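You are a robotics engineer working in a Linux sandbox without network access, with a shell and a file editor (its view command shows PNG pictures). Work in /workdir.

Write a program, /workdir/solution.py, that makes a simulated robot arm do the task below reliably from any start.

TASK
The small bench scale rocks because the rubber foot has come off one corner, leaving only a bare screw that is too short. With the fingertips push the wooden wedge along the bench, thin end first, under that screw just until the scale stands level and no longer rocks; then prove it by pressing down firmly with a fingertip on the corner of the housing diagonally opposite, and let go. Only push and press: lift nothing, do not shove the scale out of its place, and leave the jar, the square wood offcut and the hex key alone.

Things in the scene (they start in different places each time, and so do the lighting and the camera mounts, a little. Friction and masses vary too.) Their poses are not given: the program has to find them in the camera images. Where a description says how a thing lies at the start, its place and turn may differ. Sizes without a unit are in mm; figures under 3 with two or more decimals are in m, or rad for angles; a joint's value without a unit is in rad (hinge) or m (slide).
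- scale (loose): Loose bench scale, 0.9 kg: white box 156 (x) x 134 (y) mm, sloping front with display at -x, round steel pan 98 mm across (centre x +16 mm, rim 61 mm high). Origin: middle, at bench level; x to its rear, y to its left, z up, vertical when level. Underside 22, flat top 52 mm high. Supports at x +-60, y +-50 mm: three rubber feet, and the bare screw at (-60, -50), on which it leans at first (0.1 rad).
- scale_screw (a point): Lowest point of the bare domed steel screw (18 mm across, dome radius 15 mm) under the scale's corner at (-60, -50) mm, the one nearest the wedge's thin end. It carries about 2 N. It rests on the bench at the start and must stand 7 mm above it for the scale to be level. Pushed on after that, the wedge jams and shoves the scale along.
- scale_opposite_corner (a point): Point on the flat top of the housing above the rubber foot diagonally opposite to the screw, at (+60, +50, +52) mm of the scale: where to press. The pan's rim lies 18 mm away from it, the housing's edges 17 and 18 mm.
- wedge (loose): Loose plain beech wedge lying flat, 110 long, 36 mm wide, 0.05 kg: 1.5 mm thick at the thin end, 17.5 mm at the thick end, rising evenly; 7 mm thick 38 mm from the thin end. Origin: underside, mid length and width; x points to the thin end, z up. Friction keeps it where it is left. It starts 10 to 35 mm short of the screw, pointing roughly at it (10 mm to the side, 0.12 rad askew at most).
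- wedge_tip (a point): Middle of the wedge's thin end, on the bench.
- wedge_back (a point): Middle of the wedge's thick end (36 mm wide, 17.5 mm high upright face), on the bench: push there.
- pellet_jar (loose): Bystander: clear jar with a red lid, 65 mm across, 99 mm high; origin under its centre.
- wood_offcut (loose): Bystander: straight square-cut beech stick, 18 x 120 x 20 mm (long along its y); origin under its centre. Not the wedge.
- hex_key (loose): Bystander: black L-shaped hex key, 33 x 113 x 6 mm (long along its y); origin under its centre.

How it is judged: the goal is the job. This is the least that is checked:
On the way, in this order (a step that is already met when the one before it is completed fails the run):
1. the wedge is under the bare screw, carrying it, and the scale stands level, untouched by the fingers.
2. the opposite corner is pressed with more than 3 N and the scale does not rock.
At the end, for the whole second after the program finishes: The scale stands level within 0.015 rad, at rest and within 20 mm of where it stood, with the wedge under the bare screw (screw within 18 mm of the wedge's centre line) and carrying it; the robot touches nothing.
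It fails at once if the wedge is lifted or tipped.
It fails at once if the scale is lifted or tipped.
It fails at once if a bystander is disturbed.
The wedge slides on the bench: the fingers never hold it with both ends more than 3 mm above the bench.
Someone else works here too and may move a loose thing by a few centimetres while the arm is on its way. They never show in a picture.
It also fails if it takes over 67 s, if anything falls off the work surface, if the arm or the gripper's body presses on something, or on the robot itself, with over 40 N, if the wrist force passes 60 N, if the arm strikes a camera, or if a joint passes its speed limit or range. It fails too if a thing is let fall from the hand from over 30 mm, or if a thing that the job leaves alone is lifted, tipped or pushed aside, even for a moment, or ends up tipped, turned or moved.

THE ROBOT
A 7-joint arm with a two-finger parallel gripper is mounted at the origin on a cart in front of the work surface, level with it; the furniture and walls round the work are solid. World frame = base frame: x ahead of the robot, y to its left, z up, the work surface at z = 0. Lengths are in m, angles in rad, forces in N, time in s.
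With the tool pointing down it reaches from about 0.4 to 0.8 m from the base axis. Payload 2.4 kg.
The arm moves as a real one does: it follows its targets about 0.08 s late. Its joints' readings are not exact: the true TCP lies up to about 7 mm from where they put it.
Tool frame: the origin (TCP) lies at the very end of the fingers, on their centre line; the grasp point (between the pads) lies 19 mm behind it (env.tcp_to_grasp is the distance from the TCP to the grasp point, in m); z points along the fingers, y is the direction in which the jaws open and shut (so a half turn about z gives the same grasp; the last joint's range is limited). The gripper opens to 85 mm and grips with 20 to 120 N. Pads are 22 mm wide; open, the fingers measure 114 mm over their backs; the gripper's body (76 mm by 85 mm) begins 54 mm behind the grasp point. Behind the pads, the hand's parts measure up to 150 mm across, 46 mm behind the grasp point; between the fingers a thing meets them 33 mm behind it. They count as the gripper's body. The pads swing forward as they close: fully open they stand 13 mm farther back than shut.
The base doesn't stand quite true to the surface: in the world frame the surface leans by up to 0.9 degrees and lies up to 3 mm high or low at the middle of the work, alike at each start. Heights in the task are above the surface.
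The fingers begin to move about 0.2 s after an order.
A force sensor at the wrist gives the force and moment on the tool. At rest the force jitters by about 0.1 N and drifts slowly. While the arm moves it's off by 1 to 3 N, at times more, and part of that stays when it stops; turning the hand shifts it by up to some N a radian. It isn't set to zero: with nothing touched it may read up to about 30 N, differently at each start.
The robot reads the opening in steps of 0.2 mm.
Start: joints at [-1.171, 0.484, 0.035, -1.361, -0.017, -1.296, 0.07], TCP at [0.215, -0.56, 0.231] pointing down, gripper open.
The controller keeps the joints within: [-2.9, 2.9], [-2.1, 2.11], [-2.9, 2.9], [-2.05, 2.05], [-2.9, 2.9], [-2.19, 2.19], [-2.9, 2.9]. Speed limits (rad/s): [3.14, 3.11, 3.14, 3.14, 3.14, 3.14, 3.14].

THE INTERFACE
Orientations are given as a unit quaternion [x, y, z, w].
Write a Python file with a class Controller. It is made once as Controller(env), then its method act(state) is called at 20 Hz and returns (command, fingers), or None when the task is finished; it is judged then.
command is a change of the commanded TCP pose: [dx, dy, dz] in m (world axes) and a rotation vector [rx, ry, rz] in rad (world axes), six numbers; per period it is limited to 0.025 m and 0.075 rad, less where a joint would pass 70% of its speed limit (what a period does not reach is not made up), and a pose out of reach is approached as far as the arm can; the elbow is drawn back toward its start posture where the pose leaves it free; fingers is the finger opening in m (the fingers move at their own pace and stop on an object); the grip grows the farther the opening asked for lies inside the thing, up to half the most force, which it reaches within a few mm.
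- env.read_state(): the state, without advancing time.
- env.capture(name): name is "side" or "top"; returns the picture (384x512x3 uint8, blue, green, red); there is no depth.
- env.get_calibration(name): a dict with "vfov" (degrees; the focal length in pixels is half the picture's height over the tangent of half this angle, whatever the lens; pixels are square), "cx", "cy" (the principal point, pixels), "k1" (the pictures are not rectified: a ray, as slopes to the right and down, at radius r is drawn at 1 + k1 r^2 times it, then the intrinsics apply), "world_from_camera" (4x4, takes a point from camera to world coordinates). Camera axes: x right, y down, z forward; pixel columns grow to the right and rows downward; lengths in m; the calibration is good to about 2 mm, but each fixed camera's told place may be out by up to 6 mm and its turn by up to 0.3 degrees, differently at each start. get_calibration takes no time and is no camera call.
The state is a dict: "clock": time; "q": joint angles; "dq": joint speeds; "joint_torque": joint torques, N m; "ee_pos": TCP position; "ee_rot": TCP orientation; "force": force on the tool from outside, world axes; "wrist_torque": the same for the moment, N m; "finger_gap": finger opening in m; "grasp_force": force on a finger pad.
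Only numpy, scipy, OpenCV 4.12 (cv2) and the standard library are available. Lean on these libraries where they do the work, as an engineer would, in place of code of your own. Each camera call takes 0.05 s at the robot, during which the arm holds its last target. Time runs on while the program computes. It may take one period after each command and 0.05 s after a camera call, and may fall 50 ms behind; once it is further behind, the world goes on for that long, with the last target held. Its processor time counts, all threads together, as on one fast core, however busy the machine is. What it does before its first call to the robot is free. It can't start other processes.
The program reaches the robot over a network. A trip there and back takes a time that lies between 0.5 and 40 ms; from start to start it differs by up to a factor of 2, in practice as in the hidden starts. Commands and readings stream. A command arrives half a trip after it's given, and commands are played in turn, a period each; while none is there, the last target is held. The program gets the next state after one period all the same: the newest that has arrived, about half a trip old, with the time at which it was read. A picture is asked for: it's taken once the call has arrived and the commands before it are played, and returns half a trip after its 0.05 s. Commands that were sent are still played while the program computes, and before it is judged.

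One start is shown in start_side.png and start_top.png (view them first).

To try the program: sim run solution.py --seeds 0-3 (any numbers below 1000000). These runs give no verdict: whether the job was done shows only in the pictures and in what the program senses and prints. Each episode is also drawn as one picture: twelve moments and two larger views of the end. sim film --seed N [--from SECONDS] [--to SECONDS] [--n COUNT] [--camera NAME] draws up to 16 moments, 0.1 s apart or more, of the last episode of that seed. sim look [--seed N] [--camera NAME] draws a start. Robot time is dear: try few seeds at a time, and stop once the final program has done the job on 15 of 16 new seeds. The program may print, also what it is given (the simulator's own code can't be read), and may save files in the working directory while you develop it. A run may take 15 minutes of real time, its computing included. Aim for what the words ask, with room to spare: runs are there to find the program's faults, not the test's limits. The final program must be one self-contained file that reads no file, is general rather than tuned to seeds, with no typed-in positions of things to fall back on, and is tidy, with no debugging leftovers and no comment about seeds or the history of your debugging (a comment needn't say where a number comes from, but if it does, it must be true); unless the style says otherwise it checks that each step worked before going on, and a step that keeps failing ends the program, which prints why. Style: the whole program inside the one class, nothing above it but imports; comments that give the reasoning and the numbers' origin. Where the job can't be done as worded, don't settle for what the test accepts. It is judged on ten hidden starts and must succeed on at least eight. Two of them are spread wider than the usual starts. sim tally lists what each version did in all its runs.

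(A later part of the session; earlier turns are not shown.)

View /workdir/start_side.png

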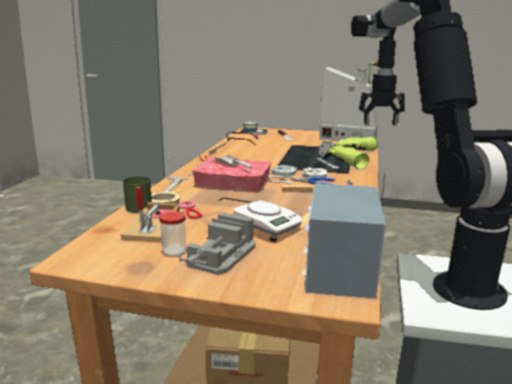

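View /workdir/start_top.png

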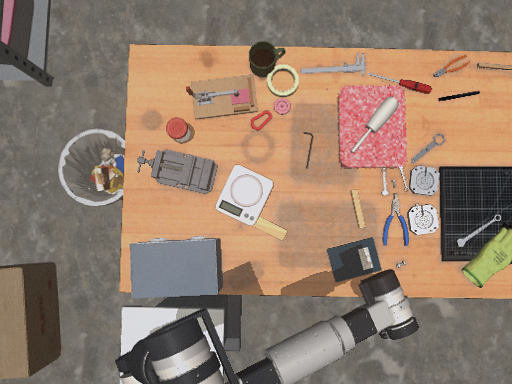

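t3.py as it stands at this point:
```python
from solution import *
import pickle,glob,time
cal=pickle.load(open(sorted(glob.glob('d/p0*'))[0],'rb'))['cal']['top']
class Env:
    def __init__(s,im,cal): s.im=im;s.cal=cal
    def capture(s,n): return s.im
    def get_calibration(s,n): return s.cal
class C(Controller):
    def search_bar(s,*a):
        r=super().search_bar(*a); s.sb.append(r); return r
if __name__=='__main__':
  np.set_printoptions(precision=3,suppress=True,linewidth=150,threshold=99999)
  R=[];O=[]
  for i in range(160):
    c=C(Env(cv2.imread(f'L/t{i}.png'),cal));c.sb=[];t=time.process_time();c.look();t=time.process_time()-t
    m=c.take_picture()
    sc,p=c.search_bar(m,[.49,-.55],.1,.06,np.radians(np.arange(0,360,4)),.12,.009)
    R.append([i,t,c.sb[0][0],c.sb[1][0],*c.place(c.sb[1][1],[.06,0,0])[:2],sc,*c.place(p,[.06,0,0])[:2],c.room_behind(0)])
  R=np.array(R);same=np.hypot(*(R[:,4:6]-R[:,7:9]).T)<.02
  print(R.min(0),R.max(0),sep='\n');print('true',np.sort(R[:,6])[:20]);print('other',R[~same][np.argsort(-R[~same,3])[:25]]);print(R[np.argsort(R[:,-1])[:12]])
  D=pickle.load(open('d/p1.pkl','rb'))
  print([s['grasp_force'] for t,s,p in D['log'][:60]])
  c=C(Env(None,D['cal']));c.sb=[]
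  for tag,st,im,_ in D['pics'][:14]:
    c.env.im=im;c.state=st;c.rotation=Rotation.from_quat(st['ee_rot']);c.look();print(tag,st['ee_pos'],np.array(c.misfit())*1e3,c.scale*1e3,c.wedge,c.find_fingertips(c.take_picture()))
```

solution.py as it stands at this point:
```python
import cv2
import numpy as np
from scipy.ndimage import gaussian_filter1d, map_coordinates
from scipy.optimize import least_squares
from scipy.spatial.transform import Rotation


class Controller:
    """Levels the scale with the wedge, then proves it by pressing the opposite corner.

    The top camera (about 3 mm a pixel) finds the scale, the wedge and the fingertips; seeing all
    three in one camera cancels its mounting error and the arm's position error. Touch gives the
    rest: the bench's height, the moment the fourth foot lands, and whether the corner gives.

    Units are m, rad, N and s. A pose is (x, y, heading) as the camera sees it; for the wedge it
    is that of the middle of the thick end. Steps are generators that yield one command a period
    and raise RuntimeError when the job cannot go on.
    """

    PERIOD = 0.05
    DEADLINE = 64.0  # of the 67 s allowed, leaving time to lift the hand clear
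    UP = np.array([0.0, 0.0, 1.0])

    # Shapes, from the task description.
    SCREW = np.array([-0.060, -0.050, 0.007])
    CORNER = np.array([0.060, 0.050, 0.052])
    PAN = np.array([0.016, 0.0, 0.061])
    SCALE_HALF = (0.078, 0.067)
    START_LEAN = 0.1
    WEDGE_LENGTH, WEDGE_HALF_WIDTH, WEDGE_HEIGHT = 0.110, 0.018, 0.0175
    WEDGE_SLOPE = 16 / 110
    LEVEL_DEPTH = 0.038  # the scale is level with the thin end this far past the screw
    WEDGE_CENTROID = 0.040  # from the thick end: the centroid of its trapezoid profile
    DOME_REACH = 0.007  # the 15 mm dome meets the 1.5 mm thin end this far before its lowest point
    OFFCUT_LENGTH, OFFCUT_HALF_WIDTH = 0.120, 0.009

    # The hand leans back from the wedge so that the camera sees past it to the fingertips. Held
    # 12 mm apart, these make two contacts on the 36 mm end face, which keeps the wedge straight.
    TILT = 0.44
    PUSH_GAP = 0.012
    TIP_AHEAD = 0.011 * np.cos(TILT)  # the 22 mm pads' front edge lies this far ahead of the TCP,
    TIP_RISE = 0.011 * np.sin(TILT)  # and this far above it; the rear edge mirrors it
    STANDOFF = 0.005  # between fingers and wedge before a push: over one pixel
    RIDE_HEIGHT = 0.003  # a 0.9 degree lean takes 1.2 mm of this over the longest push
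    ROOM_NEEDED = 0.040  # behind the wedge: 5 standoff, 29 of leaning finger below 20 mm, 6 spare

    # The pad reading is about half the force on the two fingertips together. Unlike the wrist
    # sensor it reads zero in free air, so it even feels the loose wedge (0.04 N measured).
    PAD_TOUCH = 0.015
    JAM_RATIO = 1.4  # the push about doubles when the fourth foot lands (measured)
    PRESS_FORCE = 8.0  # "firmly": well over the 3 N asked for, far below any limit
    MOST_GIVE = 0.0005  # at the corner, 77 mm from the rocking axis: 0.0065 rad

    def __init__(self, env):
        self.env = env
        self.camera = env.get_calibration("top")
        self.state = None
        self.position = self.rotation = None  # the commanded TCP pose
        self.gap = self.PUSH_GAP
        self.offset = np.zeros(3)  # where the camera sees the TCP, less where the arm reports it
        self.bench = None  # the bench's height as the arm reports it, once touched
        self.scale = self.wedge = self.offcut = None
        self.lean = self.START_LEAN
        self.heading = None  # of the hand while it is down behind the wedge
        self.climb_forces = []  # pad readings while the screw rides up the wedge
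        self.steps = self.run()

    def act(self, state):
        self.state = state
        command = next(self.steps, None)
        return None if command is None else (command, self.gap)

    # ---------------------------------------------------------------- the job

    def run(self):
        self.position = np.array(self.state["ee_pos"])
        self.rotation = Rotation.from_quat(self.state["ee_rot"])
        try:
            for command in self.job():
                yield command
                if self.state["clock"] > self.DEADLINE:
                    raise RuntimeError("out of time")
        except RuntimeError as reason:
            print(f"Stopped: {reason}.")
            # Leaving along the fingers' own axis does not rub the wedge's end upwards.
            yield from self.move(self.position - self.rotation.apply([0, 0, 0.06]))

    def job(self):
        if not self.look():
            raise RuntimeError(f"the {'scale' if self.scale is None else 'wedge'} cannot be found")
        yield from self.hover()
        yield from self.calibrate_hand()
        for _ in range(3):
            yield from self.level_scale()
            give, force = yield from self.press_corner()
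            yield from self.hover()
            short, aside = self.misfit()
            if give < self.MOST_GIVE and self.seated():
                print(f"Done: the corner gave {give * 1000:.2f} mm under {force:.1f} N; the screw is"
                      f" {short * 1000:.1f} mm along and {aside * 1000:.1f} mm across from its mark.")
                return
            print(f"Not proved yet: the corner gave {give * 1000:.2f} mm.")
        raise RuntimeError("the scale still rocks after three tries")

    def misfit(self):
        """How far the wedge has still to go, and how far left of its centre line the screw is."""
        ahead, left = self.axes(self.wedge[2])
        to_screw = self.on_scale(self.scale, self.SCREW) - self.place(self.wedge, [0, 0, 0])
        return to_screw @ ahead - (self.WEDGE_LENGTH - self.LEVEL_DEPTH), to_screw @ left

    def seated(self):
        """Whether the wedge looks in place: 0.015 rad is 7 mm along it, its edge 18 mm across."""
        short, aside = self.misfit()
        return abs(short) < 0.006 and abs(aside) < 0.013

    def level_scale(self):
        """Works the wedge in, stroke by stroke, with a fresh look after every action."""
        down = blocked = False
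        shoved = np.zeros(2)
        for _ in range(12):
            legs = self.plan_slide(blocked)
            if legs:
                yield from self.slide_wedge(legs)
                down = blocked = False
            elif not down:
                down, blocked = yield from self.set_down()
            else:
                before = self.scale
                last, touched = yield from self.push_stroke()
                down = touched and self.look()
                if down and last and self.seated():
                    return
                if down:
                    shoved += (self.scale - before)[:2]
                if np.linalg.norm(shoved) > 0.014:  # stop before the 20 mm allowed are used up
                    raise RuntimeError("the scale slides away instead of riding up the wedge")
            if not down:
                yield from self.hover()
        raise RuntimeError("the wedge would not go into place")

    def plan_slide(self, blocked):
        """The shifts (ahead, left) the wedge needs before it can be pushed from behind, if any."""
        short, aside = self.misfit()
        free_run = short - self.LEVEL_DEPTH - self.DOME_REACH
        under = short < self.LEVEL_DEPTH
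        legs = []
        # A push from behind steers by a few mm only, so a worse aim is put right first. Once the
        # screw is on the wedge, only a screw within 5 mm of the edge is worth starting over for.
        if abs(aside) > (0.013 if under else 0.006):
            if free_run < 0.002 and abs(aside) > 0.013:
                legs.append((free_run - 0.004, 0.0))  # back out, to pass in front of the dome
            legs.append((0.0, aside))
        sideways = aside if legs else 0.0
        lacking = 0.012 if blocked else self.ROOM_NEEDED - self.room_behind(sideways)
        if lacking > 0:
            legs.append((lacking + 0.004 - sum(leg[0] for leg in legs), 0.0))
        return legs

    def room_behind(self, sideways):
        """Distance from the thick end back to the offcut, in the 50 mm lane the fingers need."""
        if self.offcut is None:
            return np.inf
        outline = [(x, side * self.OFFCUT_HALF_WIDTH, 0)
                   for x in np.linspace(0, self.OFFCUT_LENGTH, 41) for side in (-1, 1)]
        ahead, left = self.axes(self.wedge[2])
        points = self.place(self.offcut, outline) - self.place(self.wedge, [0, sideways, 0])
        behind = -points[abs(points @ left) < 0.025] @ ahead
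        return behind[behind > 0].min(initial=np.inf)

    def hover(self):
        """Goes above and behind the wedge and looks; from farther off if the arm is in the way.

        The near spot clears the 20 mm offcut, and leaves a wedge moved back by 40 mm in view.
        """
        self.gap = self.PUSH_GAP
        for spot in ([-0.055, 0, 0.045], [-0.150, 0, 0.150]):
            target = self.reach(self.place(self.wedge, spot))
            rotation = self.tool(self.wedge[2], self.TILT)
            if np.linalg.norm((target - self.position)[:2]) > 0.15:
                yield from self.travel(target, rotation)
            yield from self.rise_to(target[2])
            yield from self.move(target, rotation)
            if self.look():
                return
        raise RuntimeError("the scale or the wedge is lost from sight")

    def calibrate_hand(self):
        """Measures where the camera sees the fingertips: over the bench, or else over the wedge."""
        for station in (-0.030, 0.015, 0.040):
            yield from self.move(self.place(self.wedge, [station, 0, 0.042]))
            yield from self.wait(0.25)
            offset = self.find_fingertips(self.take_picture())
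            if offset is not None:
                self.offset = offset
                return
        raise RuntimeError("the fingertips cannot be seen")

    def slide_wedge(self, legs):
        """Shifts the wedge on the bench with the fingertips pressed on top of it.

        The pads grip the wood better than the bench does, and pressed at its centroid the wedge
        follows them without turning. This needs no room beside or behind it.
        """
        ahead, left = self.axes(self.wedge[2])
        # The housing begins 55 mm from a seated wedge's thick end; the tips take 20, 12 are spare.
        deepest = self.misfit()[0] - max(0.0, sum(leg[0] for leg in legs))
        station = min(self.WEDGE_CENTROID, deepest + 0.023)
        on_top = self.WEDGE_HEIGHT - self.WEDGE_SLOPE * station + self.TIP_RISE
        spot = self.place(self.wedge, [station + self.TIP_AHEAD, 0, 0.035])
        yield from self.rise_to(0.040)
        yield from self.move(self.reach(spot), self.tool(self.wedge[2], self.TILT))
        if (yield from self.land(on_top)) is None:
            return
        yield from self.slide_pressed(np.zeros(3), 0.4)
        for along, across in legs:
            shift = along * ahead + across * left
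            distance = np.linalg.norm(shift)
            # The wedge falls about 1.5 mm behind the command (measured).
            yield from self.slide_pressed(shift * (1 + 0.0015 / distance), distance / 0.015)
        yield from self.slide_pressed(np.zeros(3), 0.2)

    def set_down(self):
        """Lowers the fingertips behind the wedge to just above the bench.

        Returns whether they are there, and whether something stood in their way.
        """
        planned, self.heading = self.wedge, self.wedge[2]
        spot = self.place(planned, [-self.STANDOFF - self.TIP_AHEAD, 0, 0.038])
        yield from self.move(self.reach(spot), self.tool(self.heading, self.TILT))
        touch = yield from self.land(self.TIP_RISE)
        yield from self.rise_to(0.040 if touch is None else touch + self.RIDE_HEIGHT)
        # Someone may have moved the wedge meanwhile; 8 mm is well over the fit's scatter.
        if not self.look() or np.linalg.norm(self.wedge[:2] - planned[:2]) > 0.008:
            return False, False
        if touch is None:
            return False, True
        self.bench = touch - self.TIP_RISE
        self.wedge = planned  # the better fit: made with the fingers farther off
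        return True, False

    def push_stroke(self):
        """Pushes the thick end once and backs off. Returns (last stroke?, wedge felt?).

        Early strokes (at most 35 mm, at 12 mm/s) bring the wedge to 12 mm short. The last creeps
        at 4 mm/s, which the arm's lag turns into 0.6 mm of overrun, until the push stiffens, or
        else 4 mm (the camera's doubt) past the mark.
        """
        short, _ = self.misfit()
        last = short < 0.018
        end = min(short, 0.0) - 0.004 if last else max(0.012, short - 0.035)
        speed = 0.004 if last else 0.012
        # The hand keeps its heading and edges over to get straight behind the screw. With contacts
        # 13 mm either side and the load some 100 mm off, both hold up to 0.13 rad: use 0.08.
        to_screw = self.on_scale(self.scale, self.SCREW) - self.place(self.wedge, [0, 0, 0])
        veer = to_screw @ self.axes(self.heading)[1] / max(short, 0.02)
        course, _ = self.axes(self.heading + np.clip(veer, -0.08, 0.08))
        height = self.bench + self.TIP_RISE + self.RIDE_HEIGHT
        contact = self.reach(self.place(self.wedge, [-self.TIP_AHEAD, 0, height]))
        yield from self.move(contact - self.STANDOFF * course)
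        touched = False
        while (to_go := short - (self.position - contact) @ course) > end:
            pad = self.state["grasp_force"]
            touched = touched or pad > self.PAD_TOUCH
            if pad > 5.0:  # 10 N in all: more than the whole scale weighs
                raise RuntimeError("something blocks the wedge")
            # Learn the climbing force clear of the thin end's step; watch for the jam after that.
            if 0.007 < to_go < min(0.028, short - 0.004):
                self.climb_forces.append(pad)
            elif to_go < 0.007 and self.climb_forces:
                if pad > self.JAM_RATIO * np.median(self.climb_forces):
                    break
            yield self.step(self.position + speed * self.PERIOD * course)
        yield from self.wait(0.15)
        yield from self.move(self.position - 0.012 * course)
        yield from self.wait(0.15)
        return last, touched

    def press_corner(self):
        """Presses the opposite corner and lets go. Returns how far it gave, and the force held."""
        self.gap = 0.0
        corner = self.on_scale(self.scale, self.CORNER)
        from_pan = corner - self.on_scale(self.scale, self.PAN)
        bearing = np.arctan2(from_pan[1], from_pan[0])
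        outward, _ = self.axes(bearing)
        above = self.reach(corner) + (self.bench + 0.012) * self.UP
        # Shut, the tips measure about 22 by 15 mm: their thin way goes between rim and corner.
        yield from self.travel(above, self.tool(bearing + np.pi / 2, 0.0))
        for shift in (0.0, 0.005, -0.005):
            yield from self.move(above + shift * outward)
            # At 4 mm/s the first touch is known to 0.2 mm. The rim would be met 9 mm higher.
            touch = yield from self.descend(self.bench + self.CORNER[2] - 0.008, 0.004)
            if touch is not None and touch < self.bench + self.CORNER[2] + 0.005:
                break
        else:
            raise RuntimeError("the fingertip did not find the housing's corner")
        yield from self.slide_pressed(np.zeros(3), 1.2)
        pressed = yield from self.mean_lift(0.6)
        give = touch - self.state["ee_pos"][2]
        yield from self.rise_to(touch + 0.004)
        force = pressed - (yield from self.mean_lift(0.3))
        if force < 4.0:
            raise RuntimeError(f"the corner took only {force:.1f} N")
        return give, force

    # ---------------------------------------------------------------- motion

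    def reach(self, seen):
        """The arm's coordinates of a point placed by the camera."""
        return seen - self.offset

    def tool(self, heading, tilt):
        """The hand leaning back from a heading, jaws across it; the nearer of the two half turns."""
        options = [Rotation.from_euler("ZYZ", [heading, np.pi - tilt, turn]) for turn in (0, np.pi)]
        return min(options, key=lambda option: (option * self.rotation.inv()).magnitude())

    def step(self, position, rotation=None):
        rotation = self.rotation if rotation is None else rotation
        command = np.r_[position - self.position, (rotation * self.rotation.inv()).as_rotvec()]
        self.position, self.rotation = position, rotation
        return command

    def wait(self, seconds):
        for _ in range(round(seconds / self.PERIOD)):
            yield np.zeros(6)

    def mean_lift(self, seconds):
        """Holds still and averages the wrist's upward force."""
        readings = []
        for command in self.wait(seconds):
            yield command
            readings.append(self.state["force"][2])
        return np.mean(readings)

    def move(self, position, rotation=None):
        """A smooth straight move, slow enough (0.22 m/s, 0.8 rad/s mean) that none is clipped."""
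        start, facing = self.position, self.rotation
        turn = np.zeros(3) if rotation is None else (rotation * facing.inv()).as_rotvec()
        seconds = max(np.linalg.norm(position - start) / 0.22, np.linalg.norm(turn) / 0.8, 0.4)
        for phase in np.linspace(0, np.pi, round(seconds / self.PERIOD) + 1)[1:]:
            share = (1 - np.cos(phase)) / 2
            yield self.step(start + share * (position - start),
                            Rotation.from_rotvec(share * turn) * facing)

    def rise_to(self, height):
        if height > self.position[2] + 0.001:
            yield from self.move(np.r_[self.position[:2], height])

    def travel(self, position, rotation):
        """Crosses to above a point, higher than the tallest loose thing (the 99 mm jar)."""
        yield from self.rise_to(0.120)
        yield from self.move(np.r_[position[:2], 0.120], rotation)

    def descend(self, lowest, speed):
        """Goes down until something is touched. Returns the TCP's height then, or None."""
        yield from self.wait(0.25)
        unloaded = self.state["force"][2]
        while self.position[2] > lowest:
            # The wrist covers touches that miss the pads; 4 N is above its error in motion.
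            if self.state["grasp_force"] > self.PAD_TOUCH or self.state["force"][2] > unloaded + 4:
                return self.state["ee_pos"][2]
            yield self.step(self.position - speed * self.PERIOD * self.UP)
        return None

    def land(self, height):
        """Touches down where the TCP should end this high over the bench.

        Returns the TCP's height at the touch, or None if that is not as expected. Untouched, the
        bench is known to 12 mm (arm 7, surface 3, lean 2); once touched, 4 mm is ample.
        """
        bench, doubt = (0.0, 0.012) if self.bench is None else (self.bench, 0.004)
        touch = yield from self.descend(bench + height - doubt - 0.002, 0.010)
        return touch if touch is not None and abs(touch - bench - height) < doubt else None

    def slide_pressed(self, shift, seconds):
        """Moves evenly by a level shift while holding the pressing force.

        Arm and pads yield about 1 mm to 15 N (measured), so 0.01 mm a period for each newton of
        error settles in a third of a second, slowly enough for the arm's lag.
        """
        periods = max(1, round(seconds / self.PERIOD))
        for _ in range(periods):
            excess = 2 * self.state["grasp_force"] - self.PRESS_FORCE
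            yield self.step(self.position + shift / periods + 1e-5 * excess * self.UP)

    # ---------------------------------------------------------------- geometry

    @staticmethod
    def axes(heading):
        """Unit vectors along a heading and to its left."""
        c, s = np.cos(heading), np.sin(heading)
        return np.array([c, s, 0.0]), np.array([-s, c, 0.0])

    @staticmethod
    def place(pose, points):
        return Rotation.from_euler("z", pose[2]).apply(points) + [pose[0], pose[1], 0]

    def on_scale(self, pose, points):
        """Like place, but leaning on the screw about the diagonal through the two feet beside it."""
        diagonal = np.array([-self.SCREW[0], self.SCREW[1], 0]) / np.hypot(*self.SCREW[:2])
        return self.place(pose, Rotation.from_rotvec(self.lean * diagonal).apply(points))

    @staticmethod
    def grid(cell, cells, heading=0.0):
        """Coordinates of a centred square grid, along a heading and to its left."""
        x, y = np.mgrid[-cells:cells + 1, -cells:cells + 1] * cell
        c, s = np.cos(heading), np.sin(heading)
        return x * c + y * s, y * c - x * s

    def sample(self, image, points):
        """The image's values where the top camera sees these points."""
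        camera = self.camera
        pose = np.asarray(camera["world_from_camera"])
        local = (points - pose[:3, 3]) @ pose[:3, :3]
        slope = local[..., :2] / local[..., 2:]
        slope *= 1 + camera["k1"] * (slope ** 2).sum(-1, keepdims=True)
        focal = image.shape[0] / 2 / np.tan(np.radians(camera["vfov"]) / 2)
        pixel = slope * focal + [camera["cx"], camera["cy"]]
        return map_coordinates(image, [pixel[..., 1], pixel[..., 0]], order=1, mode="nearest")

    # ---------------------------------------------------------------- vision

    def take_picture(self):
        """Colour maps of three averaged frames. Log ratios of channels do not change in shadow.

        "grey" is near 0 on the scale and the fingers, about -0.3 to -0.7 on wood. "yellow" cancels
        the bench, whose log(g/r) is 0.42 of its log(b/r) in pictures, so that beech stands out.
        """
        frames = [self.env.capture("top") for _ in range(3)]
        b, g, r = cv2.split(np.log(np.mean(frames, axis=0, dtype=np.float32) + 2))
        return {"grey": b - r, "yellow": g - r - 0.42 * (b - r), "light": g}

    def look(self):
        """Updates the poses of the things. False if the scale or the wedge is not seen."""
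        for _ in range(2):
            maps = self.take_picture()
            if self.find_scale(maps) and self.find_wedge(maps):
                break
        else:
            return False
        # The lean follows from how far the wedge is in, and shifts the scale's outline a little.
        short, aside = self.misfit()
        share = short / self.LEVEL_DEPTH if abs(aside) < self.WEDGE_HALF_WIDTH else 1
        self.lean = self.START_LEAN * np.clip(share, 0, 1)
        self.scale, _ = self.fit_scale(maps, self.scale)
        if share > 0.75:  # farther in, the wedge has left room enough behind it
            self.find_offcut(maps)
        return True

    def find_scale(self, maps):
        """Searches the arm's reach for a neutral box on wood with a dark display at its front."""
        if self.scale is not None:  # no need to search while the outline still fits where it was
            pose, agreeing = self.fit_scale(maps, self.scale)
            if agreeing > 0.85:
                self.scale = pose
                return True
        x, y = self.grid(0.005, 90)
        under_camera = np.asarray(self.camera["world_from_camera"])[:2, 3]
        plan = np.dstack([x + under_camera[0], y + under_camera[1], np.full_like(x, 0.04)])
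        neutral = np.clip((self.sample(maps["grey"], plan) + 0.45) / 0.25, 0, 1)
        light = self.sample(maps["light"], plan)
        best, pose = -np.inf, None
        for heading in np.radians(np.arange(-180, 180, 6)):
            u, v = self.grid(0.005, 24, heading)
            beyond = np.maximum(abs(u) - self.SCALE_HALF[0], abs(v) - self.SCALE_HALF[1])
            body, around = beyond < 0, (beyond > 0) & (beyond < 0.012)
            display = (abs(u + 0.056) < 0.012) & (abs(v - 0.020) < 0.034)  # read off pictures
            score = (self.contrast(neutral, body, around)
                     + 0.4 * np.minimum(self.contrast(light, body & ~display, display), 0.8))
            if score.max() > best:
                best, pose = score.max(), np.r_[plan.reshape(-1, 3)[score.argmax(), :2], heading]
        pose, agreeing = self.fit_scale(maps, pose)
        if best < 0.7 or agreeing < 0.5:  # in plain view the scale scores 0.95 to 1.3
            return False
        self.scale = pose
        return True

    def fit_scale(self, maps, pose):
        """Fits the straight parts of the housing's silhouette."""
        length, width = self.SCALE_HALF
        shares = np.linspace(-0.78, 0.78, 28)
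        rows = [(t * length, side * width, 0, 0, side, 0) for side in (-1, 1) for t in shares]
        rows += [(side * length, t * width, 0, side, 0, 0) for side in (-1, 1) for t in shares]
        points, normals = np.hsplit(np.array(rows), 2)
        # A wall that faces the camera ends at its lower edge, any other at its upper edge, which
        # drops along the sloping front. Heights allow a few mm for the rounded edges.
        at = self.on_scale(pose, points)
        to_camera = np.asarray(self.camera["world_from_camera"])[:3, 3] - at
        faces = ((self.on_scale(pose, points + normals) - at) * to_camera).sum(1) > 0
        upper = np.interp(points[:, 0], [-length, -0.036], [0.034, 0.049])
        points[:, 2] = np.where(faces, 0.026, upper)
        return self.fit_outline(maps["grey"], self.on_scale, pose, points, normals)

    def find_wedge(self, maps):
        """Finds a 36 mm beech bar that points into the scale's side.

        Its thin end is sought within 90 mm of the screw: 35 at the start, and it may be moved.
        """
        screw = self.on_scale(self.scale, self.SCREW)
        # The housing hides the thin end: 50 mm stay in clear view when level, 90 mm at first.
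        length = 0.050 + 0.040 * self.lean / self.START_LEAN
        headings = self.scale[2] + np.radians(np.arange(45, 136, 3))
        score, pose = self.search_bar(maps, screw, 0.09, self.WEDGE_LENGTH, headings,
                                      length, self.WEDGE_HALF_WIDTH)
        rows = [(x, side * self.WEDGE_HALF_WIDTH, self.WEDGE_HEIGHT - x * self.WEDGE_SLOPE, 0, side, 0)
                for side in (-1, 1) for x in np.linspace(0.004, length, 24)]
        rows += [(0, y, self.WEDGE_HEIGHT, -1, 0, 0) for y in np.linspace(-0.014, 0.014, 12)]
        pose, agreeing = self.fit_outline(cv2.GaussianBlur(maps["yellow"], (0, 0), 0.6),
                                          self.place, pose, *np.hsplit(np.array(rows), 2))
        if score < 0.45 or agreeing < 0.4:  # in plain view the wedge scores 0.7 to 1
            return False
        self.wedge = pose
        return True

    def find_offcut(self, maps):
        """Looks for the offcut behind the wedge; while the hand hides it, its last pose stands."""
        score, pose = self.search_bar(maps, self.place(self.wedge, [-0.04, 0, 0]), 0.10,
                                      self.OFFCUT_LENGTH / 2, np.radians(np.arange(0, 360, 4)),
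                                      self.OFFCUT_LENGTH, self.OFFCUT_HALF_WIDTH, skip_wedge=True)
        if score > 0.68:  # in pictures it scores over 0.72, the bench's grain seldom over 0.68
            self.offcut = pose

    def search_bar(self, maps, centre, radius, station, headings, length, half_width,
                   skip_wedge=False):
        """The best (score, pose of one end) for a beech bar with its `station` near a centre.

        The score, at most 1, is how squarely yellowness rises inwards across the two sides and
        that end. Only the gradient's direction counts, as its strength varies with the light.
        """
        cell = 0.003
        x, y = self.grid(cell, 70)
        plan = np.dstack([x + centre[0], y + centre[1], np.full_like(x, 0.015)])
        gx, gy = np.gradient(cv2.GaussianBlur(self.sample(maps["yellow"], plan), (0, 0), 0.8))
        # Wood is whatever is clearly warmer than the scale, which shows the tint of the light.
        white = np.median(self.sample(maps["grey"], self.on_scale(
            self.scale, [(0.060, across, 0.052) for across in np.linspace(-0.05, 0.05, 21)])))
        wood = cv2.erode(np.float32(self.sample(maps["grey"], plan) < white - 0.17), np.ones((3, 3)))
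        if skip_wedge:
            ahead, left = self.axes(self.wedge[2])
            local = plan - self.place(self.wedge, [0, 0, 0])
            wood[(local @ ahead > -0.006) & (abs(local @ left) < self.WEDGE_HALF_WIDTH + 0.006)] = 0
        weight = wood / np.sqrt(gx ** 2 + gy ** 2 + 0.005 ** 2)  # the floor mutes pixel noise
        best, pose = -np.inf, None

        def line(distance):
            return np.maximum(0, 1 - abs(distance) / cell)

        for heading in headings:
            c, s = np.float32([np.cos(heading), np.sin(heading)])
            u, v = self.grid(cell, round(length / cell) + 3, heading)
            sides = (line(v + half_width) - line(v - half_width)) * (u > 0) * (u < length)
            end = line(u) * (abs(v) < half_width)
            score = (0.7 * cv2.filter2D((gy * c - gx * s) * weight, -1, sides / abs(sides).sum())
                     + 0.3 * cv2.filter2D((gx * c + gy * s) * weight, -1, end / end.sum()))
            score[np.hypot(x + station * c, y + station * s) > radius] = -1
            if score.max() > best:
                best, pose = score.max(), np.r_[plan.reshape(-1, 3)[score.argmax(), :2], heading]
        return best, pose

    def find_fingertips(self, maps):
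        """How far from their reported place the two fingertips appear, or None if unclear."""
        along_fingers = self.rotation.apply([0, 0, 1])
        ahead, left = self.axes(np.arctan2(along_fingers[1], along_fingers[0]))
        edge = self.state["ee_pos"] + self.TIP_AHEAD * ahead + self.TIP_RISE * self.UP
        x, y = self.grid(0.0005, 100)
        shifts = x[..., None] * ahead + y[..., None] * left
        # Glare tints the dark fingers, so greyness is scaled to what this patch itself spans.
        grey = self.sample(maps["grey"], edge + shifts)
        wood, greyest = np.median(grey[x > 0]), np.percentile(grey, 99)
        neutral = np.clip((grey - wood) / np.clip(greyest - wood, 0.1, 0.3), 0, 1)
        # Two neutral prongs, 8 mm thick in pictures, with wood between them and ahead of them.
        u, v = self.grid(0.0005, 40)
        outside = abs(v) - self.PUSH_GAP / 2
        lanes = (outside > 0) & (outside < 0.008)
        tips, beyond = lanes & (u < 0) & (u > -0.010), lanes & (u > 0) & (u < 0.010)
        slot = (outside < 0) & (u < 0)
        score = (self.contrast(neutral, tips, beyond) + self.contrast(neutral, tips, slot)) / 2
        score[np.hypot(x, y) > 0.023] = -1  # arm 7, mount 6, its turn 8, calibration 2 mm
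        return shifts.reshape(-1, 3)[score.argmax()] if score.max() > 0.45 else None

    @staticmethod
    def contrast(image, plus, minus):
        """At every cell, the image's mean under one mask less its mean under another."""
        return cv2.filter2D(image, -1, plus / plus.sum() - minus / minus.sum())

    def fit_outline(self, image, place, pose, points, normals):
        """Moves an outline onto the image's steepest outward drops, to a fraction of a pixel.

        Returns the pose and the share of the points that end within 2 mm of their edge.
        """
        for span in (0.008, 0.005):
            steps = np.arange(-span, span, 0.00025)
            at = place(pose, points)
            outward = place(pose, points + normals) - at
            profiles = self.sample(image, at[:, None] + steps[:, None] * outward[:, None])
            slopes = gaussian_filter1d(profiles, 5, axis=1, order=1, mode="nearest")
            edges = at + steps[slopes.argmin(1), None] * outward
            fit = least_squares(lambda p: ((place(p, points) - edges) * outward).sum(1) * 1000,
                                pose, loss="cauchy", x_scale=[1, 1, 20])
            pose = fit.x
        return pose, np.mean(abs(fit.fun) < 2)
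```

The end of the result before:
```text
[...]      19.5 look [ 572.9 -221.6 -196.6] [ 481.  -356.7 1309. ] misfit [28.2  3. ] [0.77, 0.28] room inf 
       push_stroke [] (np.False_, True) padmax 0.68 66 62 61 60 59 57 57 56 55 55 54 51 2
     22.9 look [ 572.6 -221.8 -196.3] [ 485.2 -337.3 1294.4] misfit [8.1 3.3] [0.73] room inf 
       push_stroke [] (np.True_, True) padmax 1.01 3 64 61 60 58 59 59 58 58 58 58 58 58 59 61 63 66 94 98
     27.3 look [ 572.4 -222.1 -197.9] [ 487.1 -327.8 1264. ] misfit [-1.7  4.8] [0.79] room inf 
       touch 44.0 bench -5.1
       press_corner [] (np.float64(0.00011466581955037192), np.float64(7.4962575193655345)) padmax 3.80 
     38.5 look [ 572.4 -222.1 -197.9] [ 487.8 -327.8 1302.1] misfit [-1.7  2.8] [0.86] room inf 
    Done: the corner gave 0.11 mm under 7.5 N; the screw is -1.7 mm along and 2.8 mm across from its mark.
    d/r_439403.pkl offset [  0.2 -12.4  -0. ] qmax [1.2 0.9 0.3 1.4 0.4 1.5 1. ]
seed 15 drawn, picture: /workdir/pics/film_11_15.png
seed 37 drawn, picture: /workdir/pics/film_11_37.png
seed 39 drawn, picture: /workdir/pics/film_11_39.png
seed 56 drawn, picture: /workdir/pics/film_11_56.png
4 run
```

```bash
cd /workdir; python3 - <<'E'
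from t3 import *
np.set_printoptions(precision=3,suppress=True,linewidth=170)
D=pickle.load(open('d/r_424260.pkl','rb'))
for t,s,p in D['log'][::14]:
    z=Rotation.from_quat(s['ee_rot']).apply([0,0,1]);w=s['ee_pos']-.33*z
    if abs(s['q'][3])>1.7: print('%.1f'%s['clock'],t,s['ee_pos'],'r %.3f wr %.3f q4 %.3f'%(np.hypot(*p[:2]),np.hypot(*w[:2]),s['q'][3]))
rows=[]
for n in (424260,439403):
  D=pickle.load(open(f'd/r_{n}.pkl','rb'));c=C(Env(None,D['cal']));A=[];B=[]
  for tag,st,im in D['pics'][-5:]:
    c.env.im=im;m=c.take_picture();z=Rotation.from_quat(st['ee_rot']).apply([0,0,1]);f,l=c.axes(np.arctan2(z[1],z[0]))
    a,b=np.meshgrid(np.arange(0,140,.4)*1e-3,np.arange(-50,50,.4)*1e-3)
    P=st['ee_pos']*[1,1,0]+a[...,None]*f+b[...,None]*l
    A.append(np.dstack([c.sample(im[...,k],P) for k in range(3)]));B.append(np.dstack(3*[np.clip((c.sample(m['yellow'],P)+.1)*1200,0,255)]))
  rows+=[np.hstack(A),np.hstack(B)]
cv2.imwrite('z.png',np.vstack(rows).astype('u1'))
E
```

View /workdir/z.png

```text
2.1  [ 0.273 -0.382  0.139] r 0.459 wr 0.489 q4 -1.777
2.9  [ 0.286 -0.348  0.081] r 0.448 wr 0.448 q4 -1.925
4.1  [ 0.308 -0.334  0.043] r 0.454 wr 0.447 q4 -1.949
5.0 set_down [ 0.325 -0.324  0.038] r 0.460 wr 0.448 q4 -1.949
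5.7 set_down [ 0.325 -0.326  0.033] r 0.460 wr 0.449 q4 -1.948
6.4 set_down [ 0.325 -0.325  0.025] r 0.460 wr 0.448 q4 -1.951
7.1 set_down [ 0.325 -0.325  0.018] r 0.460 wr 0.448 q4 -1.953
7.8 set_down [ 0.325 -0.325  0.011] r 0.460 wr 0.448 q4 -1.955
8.5 set_down [ 0.325 -0.325  0.004] r 0.460 wr 0.448 q4 -1.956
9.7 push_stroke [ 0.325 -0.325  0.005] r 0.460 wr 0.448 q4 -1.957
10.4 push_stroke [ 0.327 -0.324  0.005] r 0.461 wr 0.449 q4 -1.955
11.1 push_stroke [ 0.335 -0.319  0.005] r 0.462 wr 0.447 q4 -1.959
11.8 push_stroke [ 0.341 -0.314  0.005] r 0.464 wr 0.446 q4 -1.962
12.5 push_stroke [ 0.348 -0.309  0.005] r 0.465 wr 0.445 q4 -1.964
13.2 push_stroke [ 0.355 -0.304  0.005] r 0.467 wr 0.445 q4 -1.966
13.9 push_stroke [ 0.352 -0.305  0.005] r 0.465 wr 0.445 q4 -1.967
15.1 push_stroke [ 0.353 -0.302  0.005] r 0.465 wr 0.442 q4 -1.972
15.8 push_stroke [ 0.361 -0.297  0.005] r 0.468 wr 0.442 q4 -1.972
16.5 push_stroke [ 0.368 -0.292  0.005] r 0.470 wr 0.442 q4 -1.972
17.2 push_stroke [ 0.375 -0.288  0.005] r 0.473 wr 0.443 q4 -1.971
18.2 push_stroke [ 0.366 -0.295  0.005] r 0.471 wr 0.443 q4 -1.971
18.9 push_stroke [ 0.375 -0.293  0.005] r 0.475 wr 0.446 q4 -1.962
19.6 push_stroke [ 0.377 -0.291  0.005] r 0.476 wr 0.446 q4 -1.961
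20.3 push_stroke [ 0.38  -0.289  0.005] r 0.477 wr 0.446 q4 -1.961
21.0 push_stroke [ 0.382 -0.288  0.005] r 0.478 wr 0.446 q4 -1.961
21.7 push_stroke [ 0.384 -0.286  0.005] r 0.479 wr 0.446 q4 -1.961
22.4 push_stroke [ 0.386 -0.284  0.005] r 0.479 wr 0.446 q4 -1.962
23.3 press_corner [ 0.376 -0.291  0.006] r 0.476 wr 0.446 q4 -1.962
24.0 press_corner [ 0.392 -0.292  0.119] r 0.511 wr 0.461 q4 -1.866
33.9  [ 0.361 -0.302  0.12 ] r 0.462 wr 0.448 q4 -1.899
```

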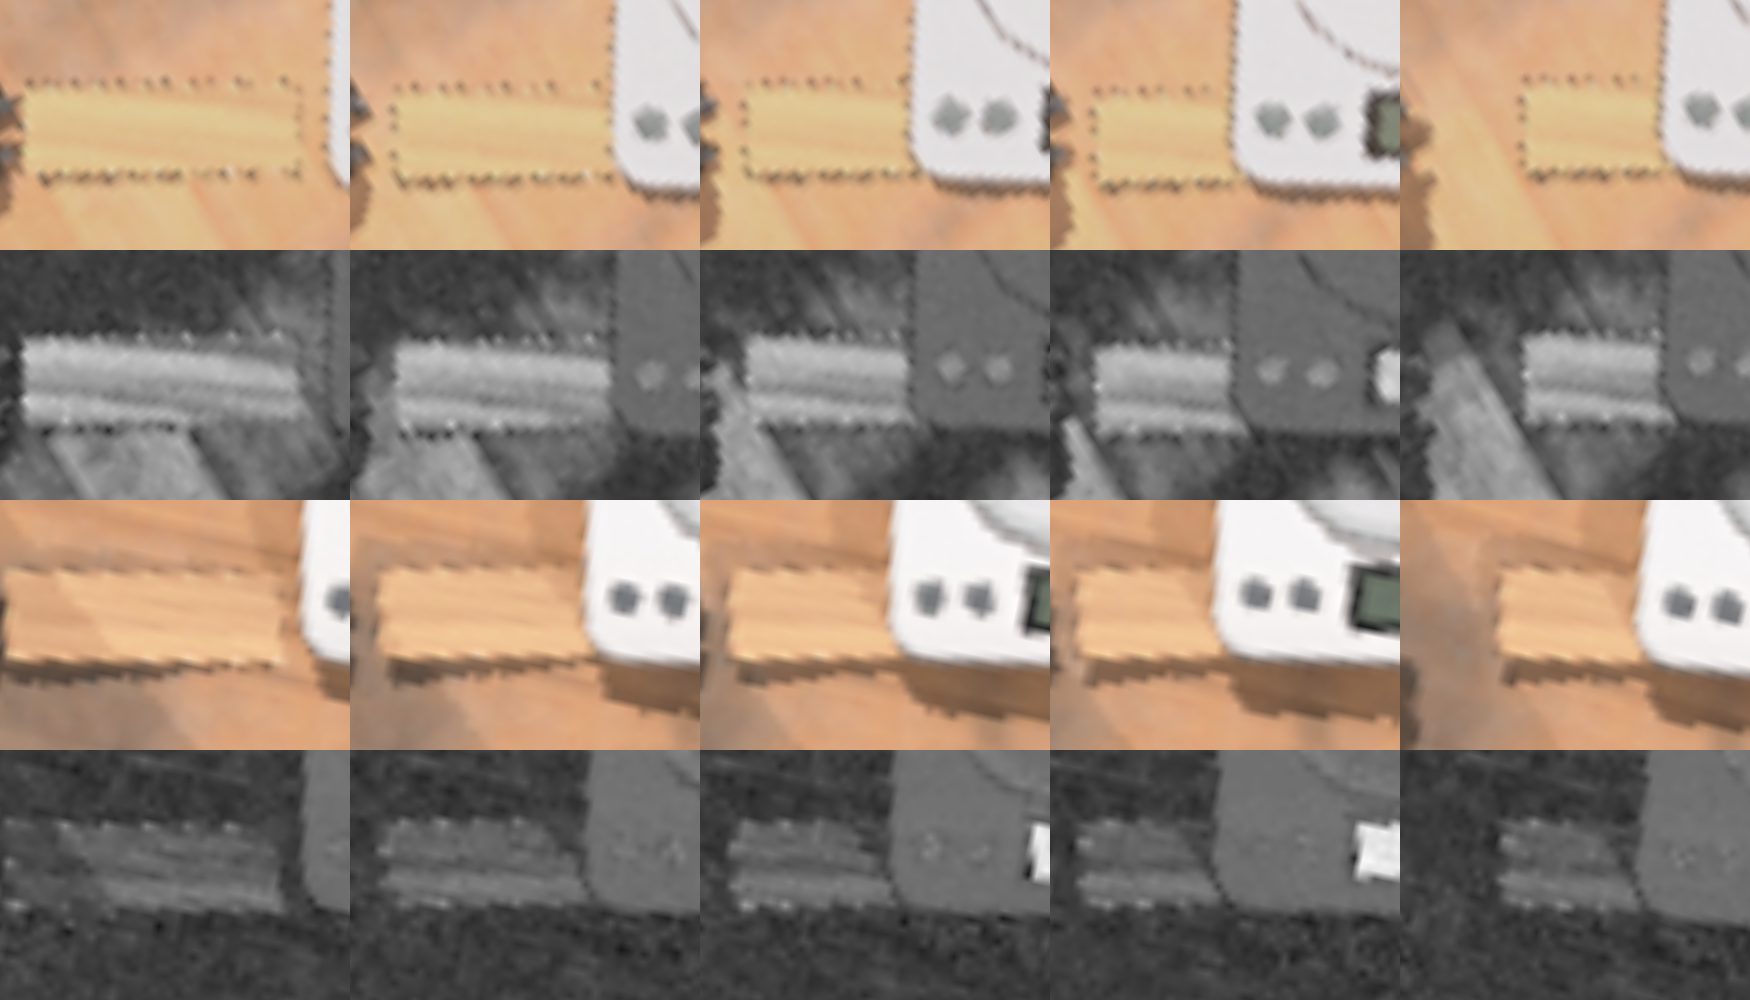

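```bash
cd /workdir; cat > t4.py <<'E'
from t3 import *
np.set_printoptions(precision=3,suppress=True,linewidth=170)
class K(C):
    k=0
    def take_picture(s):
        m=super().take_picture(); m['yellow']=m['yellow']+s.k*m['light']; return m
    def find_offcut(s,m): pass
    def fit_outline(s,im,pl,*a):
        r=super().fit_outline(im,pl,*a)
        if len(a[1])==60: s.ag=r[1]
        return r
S={}
for k in(0,.04,.08):
  K.k=k;R=[];W=[]
  for i in range(160):
    c=K(Env(cv2.imread(f'L/t{i}.png'),cal));c.sb=[];c.scale=S.get(i);assert c.look();S[i]=c.scale
    R.append([c.sb[0][0],c.ag,*c.misfit()])
    W.append(min(np.hypot(*c.place(c.wedge,[t-.15,0,0])[:2]) for t in(0,c.misfit()[0])))
  R=np.array(R)
  if k==0: R0=R;print('wrist r',np.sort(W)[:15],np.std(W),np.mean(W))
  print(k,'score',np.sort(R[:,0])[:5],'agree',np.sort(R[:,1])[:6],'d mm',(R-R0)[:,2:].mean(0)*1e3,abs(R-R0)[:,2:].max(0)*1e3)
  for f in glob.glob('d/r_*'):
    D=pickle.load(open(f,'rb'));c=K(Env(None,D['cal']));c.sb=[];H=[]
    for tag,st,c.env.im in D['pics']: c.look();c.look();H.append(c.wedge[2])
    print('  ',f,np.array(H)-H[0],np.array(c.misfit())*1e3)
E
python3 t4.py
```

```text
wrist r [0.44  0.441 0.443 0.452 0.452 0.455 0.457 0.46  0.461 0.465 0.467 0.469 0.474 0.476 0.483] 0.07555172963851578 0.5814305895028159
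0 score [0.699 0.731 0.742 0.76  0.786] agree [0.6   0.7   0.85  0.867 0.867 0.867] d mm [0. 0.] [0. 0.]
   d/r_433167.pkl [ 0.    -0.     0.005 -0.001  0.001 -0.013 -0.031 -0.03 ] [-1.007  1.783]
   d/r_449105.pkl [ 0.    -0.001  0.001 -0.004 -0.003 -0.023 -0.026 -0.026 -0.025] [-1.324  1.483]
   d/r_424260.pkl [ 0.    -0.014 -0.016 -0.008 -0.047 -0.028 -0.03  -0.03 ] [-1.983  1.629]
   d/r_433594.pkl [ 0.    -0.003  0.001 -0.001  0.001 -0.017 -0.009 -0.012] [-1.991  0.843]
   d/r_411111.pkl [ 0.    -0.002 -0.005  0.002 -0.007 -0.024 -0.037 -0.07  -0.058] [-1.113  3.569]
   d/r_415832.pkl [ 0.    -0.003 -0.002 -0.008 -0.01  -0.023 -0.03  -0.042 -0.037] [-1.57   1.359]
   d/r_439403.pkl [ 0.    -0.008  0.002 -0.001  0.003 -0.035 -0.048 -0.034 -0.039] [-1.826  2.83 ]
0.04 score [0.782 0.837 0.841 0.843 0.854] agree [0.833 0.85  0.883 0.883 0.917 0.917] d mm [-0.196  0.127] [1.185 2.219]
   d/r_433167.pkl [ 0.    -0.002  0.002  0.002  0.003 -0.014 -0.037 -0.033] [-1.262  2.357]
   d/r_449105.pkl [ 0.    -0.    -0.002 -0.002 -0.001 -0.024 -0.023 -0.026 -0.03 ] [-1.659  1.74 ]
   d/r_424260.pkl [ 0.    -0.006  0.005 -0.014 -0.047 -0.034 -0.023 -0.029] [-2.087  2.028]
   d/r_433594.pkl [ 0.    -0.003  0.001  0.003  0.006 -0.018 -0.013 -0.014] [-2.23   1.015]
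   d/r_411111.pkl [ 0.    -0.    -0.005  0.003 -0.002 -0.022 -0.031 -0.066 -0.057] [-1.268  3.839]
   d/r_415832.pkl [ 0.    -0.004 -0.002 -0.006 -0.007 -0.021 -0.033 -0.048 -0.044] [-1.954  1.89 ]
   d/r_439403.pkl [ 0.    -0.004  0.004 -0.     0.001 -0.028 -0.03  -0.025 -0.026] [-1.556  2.275]
0.08 score [0.756 0.868 0.868 0.877 0.878] agree [0.783 0.85  0.883 0.883 0.883 0.9  ] d mm [-0.312  0.185] [1.351 2.613]
   d/r_433167.pkl [ 0.    -0.     0.001  0.004  0.005 -0.01  -0.034 -0.037] [-1.486  2.839]
   d/r_449105.pkl [ 0.    -0.001 -0.002 -0.001 -0.    -0.024 -0.025 -0.025 -0.026] [-1.843  1.609]
   d/r_424260.pkl [ 0.     0.02   0.027  0.028 -0.019 -0.015  0.003  0.   ] [-2.182  2.071]
   d/r_433594.pkl [ 0.    -0.     0.     0.007  0.008 -0.018 -0.016 -0.015] [-2.441  1.095]
   d/r_411111.pkl [ 0.    -0.001 -0.002  0.001 -0.    -0.023 -0.032 -0.057 -0.055] [-1.4   3.86]
   d/r_415832.pkl [ 0.    -0.002 -0.002 -0.003 -0.006 -0.019 -0.029 -0.044 -0.044] [-2.134  2.091]
   d/r_439403.pkl [ 0.    -0.002  0.003 -0.     0.001 -0.024 -0.025 -0.025 -0.023] [-1.435  2.086]
```

```bash
cd /workdir; python3 - <<'E'
s=open('solution.py').read()
def rep(a,b,n=1):
    global s
    assert s.count(a)==n,(a,s.count(a))
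    s=s.replace(a,b)
rep('''        # The housing hides the thin end''','''        # A little brightness firms up its edges: beech is paler than its own shadow and the bench.
        maps = dict(maps, yellow=maps["yellow"] + 0.04 * maps["light"])
        # The housing hides the thin end''')
rep("np.median(self.climb_forces)","np.median(self.climb_forces[-10:])")
rep('''        yield from self.wait(0.15)
        yield from self.move(self.position - 0.012''','''        if touched:
            self.lean = self.lean_at(to_go)  # tells the next look how much of the wedge is hidden
        yield from self.wait(0.15)
        yield from self.move(self.position - 0.012''')
rep('''        share = short / self.LEVEL_DEPTH if abs(aside) < self.WEDGE_HALF_WIDTH else 1
        self.lean = self.START_LEAN * np.clip(share, 0, 1)
''','''        self.lean = self.lean_at(short) if abs(aside) < self.WEDGE_HALF_WIDTH else self.START_LEAN
''')
rep("        if share > 0.75:  # farther in, the wedge has left room enough behind it","        if self.lean > 0.75 * self.START_LEAN:  # farther in, the wedge has left room behind it")
rep('''    def seated(self):''','''    def lean_at(self, short):
        """The scale's lean while the wedge has this far to go."""
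        return self.START_LEAN * np.clip(short / self.LEVEL_DEPTH, 0, 1)

    def seated(self):''')
rep("self.tool(self.wedge[2], self.TILT)","self.pushing_tool()",2)
rep("self.tool(self.heading, self.TILT)","self.pushing_tool()")
rep("self.tool(bearing + np.pi / 2, 0.0)","self.tool(bearing + np.pi / 2)")
rep("def tool(self, heading, tilt):","def tool(self, heading, tilt=0.0, roll=0.0):")
rep('''        options = [Rotation.from_euler("ZYZ", [heading, np.pi - tilt, turn]) for turn in (0, np.pi)]
        return min(options, key=lambda option: (option * self.rotation.inv()).magnitude())
''','''        leaning = Rotation.from_euler("ZXY", [heading, roll, np.pi - tilt])
        options = [leaning, leaning * Rotation.from_euler("z", np.pi)]
        return min(options, key=lambda option: (option * self.rotation.inv()).magnitude())

    def pushing_tool(self):
        """The hand's orientation for work on the wedge.

        The elbow nears its limit when the wrist, some 0.3 m above the fingertips and 0.14 m behind
        them, comes within 0.43 m of the base's axis (measured). There the hand also leans outwards,
        by 0.12 rad at most so that both fingertips stay on the end face.
        """
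        wrist = self.place(self.wedge, [-0.14, 0, 0])
        roll = np.clip((0.44 - np.linalg.norm(wrist)) / 0.3, 0, 0.12)
        outwards = -np.sign(wrist @ self.axes(self.wedge[2])[1])
        return self.tool(self.wedge[2], self.TILT, outwards * roll)
''')
rep('''        along_fingers = self.rotation.apply([0, 0, 1])
        ahead, left = self.axes(np.arctan2(along_fingers[1], along_fingers[0]))
''','''        _, jaws, fingers = self.rotation.as_matrix().T
        square = np.cross(jaws, self.UP)
        square *= np.sign(square @ fingers)
        ahead, left = self.axes(np.arctan2(square[1], square[0]))
''')
rep('''        unloaded = self.state["force"][2]
''','''        # At rest the arm reads within about 1 mm of its target.
        if np.linalg.norm(self.state["ee_pos"] - self.position) > 0.006:
            raise RuntimeError("the arm cannot reach its place")
        unloaded = self.state["force"][2]
''')
rep("self.CORNER[2] - 0.008, 0.004)","self.CORNER[2] - 0.012, 0.004)")
rep("self.CORNER[2] + 0.005:","self.CORNER[2] + 0.0045:")
rep('''        if force < 4.0:
''','''        if force < 4.0:  # the 3 N asked for, and 1 N for the sensor's drift
''')
open('solution.py','w').write(s)
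E
cat solution.py dbg.txt > dbg.py
cat dbg.py > fa.py; cat >> fa.py <<'E'
def job(s):
    s.look(); yield from s.hover(); yield from s.calibrate_hand(); w=s.wedge
    yield from s.slide_wedge([(0,-.036),(.028,0)]); s.wedge=w; print('displaced')
    yield from s.rise_to(.05); yield from Base.job(s)
Controller.job=job
E
cat dbg.py | sed 's/(0.44 - np.linalg/(0.94 - np.linalg/; s/end = min(short, 0.0) - 0.004 if last/end = (min(short, 0.0) - 0.004 if hasattr(self,"sp") else 0.005) if last/' > fb.py
sim run fa.py --seeds 3; sim run fb.py --seeds 45
```

```text
seed 3: ran (14.21 s, 1.02 s of it while the program computed)
  peaks (forces smoothed over 0.04 s; joint_speed as a share of its limit): {'wrist_N': 12.08, 'joint_speed': 0.3}
  printed:
     0.0 look [ 472.4 -211.2 -547.7] [ 316.  -329.9  938.7] misfit [61.1 -0.3] [0.95, 0.34] room inf 
     2.5 look [ 472.4 -211.1 -548.3] [ 316.1 -329.9  939.8] misfit [61.1 -0.3] [0.95, 0.29] room inf 
       touch 12.2 bench None
       slide_wedge [  0. -36.  28.   0.] None padmax 5.84 
    displaced
     12.1 look [ 472.4 -211.1 -548.5] [ 316.1 -329.9  939.8] misfit [61.1 -0.3] [0.44, 0.42] room inf NOT SEEN
    Stopped: the wedge cannot be found.
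    d/r_445970.pkl offset [-2.8 -9.7 -0. ] qmax [1.2 0.6 0.1 1.9 0.5 1.3 1.1]
seed 3 drawn, picture: /workdir/pics/film_12_3.png
1 run
seed 45: ran (51.88 s, 1.46 s of it while the program computed)
  peaks (forces smoothed over 0.04 s; joint_speed as a share of its limit): {'wrist_N': 7.95, 'joint_speed': 0.31}
  printed:
     0.0 look [ 516.  -344.4 -793.4] [ 351.6 -426.9  804.6] misfit [52.9  0.3] [0.97, 0.28] room inf 
     2.3 look [ 516.  -344.4 -793.1] [ 351.5 -426.8  801.9] misfit [52.9  0.5] [0.97, 0.3] room inf 
       touch 2.6 bench None
     8.3 look [ 516.  -344.4 -793.2] [ 351.7 -426.7  802.7] misfit [52.7  0.5] [0.96, 0.26] room inf 
       set_down [] (True, False) padmax 2.42 
       push_stroke [] (np.False_, True) padmax 0.99 3 5 4 17 96 56 57 56 55 54 53 53 52 51 51 50 49 49 48 47 44
     13.3 look [ 516.7 -344.1 -790.1] [ 376.5 -401.4  788.5] misfit [17.8  1.5] [0.96] room inf 
       push_stroke [] (np.True_, True) padmax 0.55 22 54 53 53 53 52 50 49 45 44 44 44 43 43 43 42 42 42 45 43 43 43 43 42
     19.0 look [ 516.2 -344.3 -790.9] [ 385.5 -392.1  798.7] misfit [4.5 0.7] [0.96] room inf 
       touch 46.1 bench -2.1
       press_corner [] (np.float64(0.0008150235733569433), np.float64(6.223043990856336)) padmax 3.16 
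     30.4 look [ 516.2 -344.3 -790.7] [ 385.5 -391.8  792.5] misfit [4.3 1. ] [0.95] room inf 
    Not proved yet: the corner gave 0.82 mm.
       touch 2.1 bench -2.1
     35.4 look [ 516.1 -344.4 -790.6] [ 385.6 -391.8  793.8] misfit [4.1 1. ] [0.91] room inf 
       set_down [] (True, False) padmax 2.34 
       push_stroke [] (np.True_, True) padmax 0.61 28 55 55 55 56 56 57 59 60 60
     39.0 look [ 516.1 -344.2 -789.5] [ 388.6 -388.5  779.7] misfit [-0.2  1.8] [0.96] room inf 
       touch 45.3 bench -2.6
       press_corner [] (np.float64(8.766048834812218e-05), np.float64(7.342694592513533)) padmax 3.68 
     50.3 look [ 516.1 -344.2 -789.9] [ 388.5 -388.6  779.7] misfit [-0.1  1.8] [0.96] room inf 
    Done: the corner gave 0.09 mm under 7.3 N; the screw is -0.1 mm along and 1.8 mm across from its mark.
    d/r_433938.pkl offset [  4.4 -10.5  -0. ] qmax [1.2 0.8 0.3 1.6 0.4 1.3 1.3]
seed 45 drawn, picture: /workdir/pics/film_13_45.png
1 run
```

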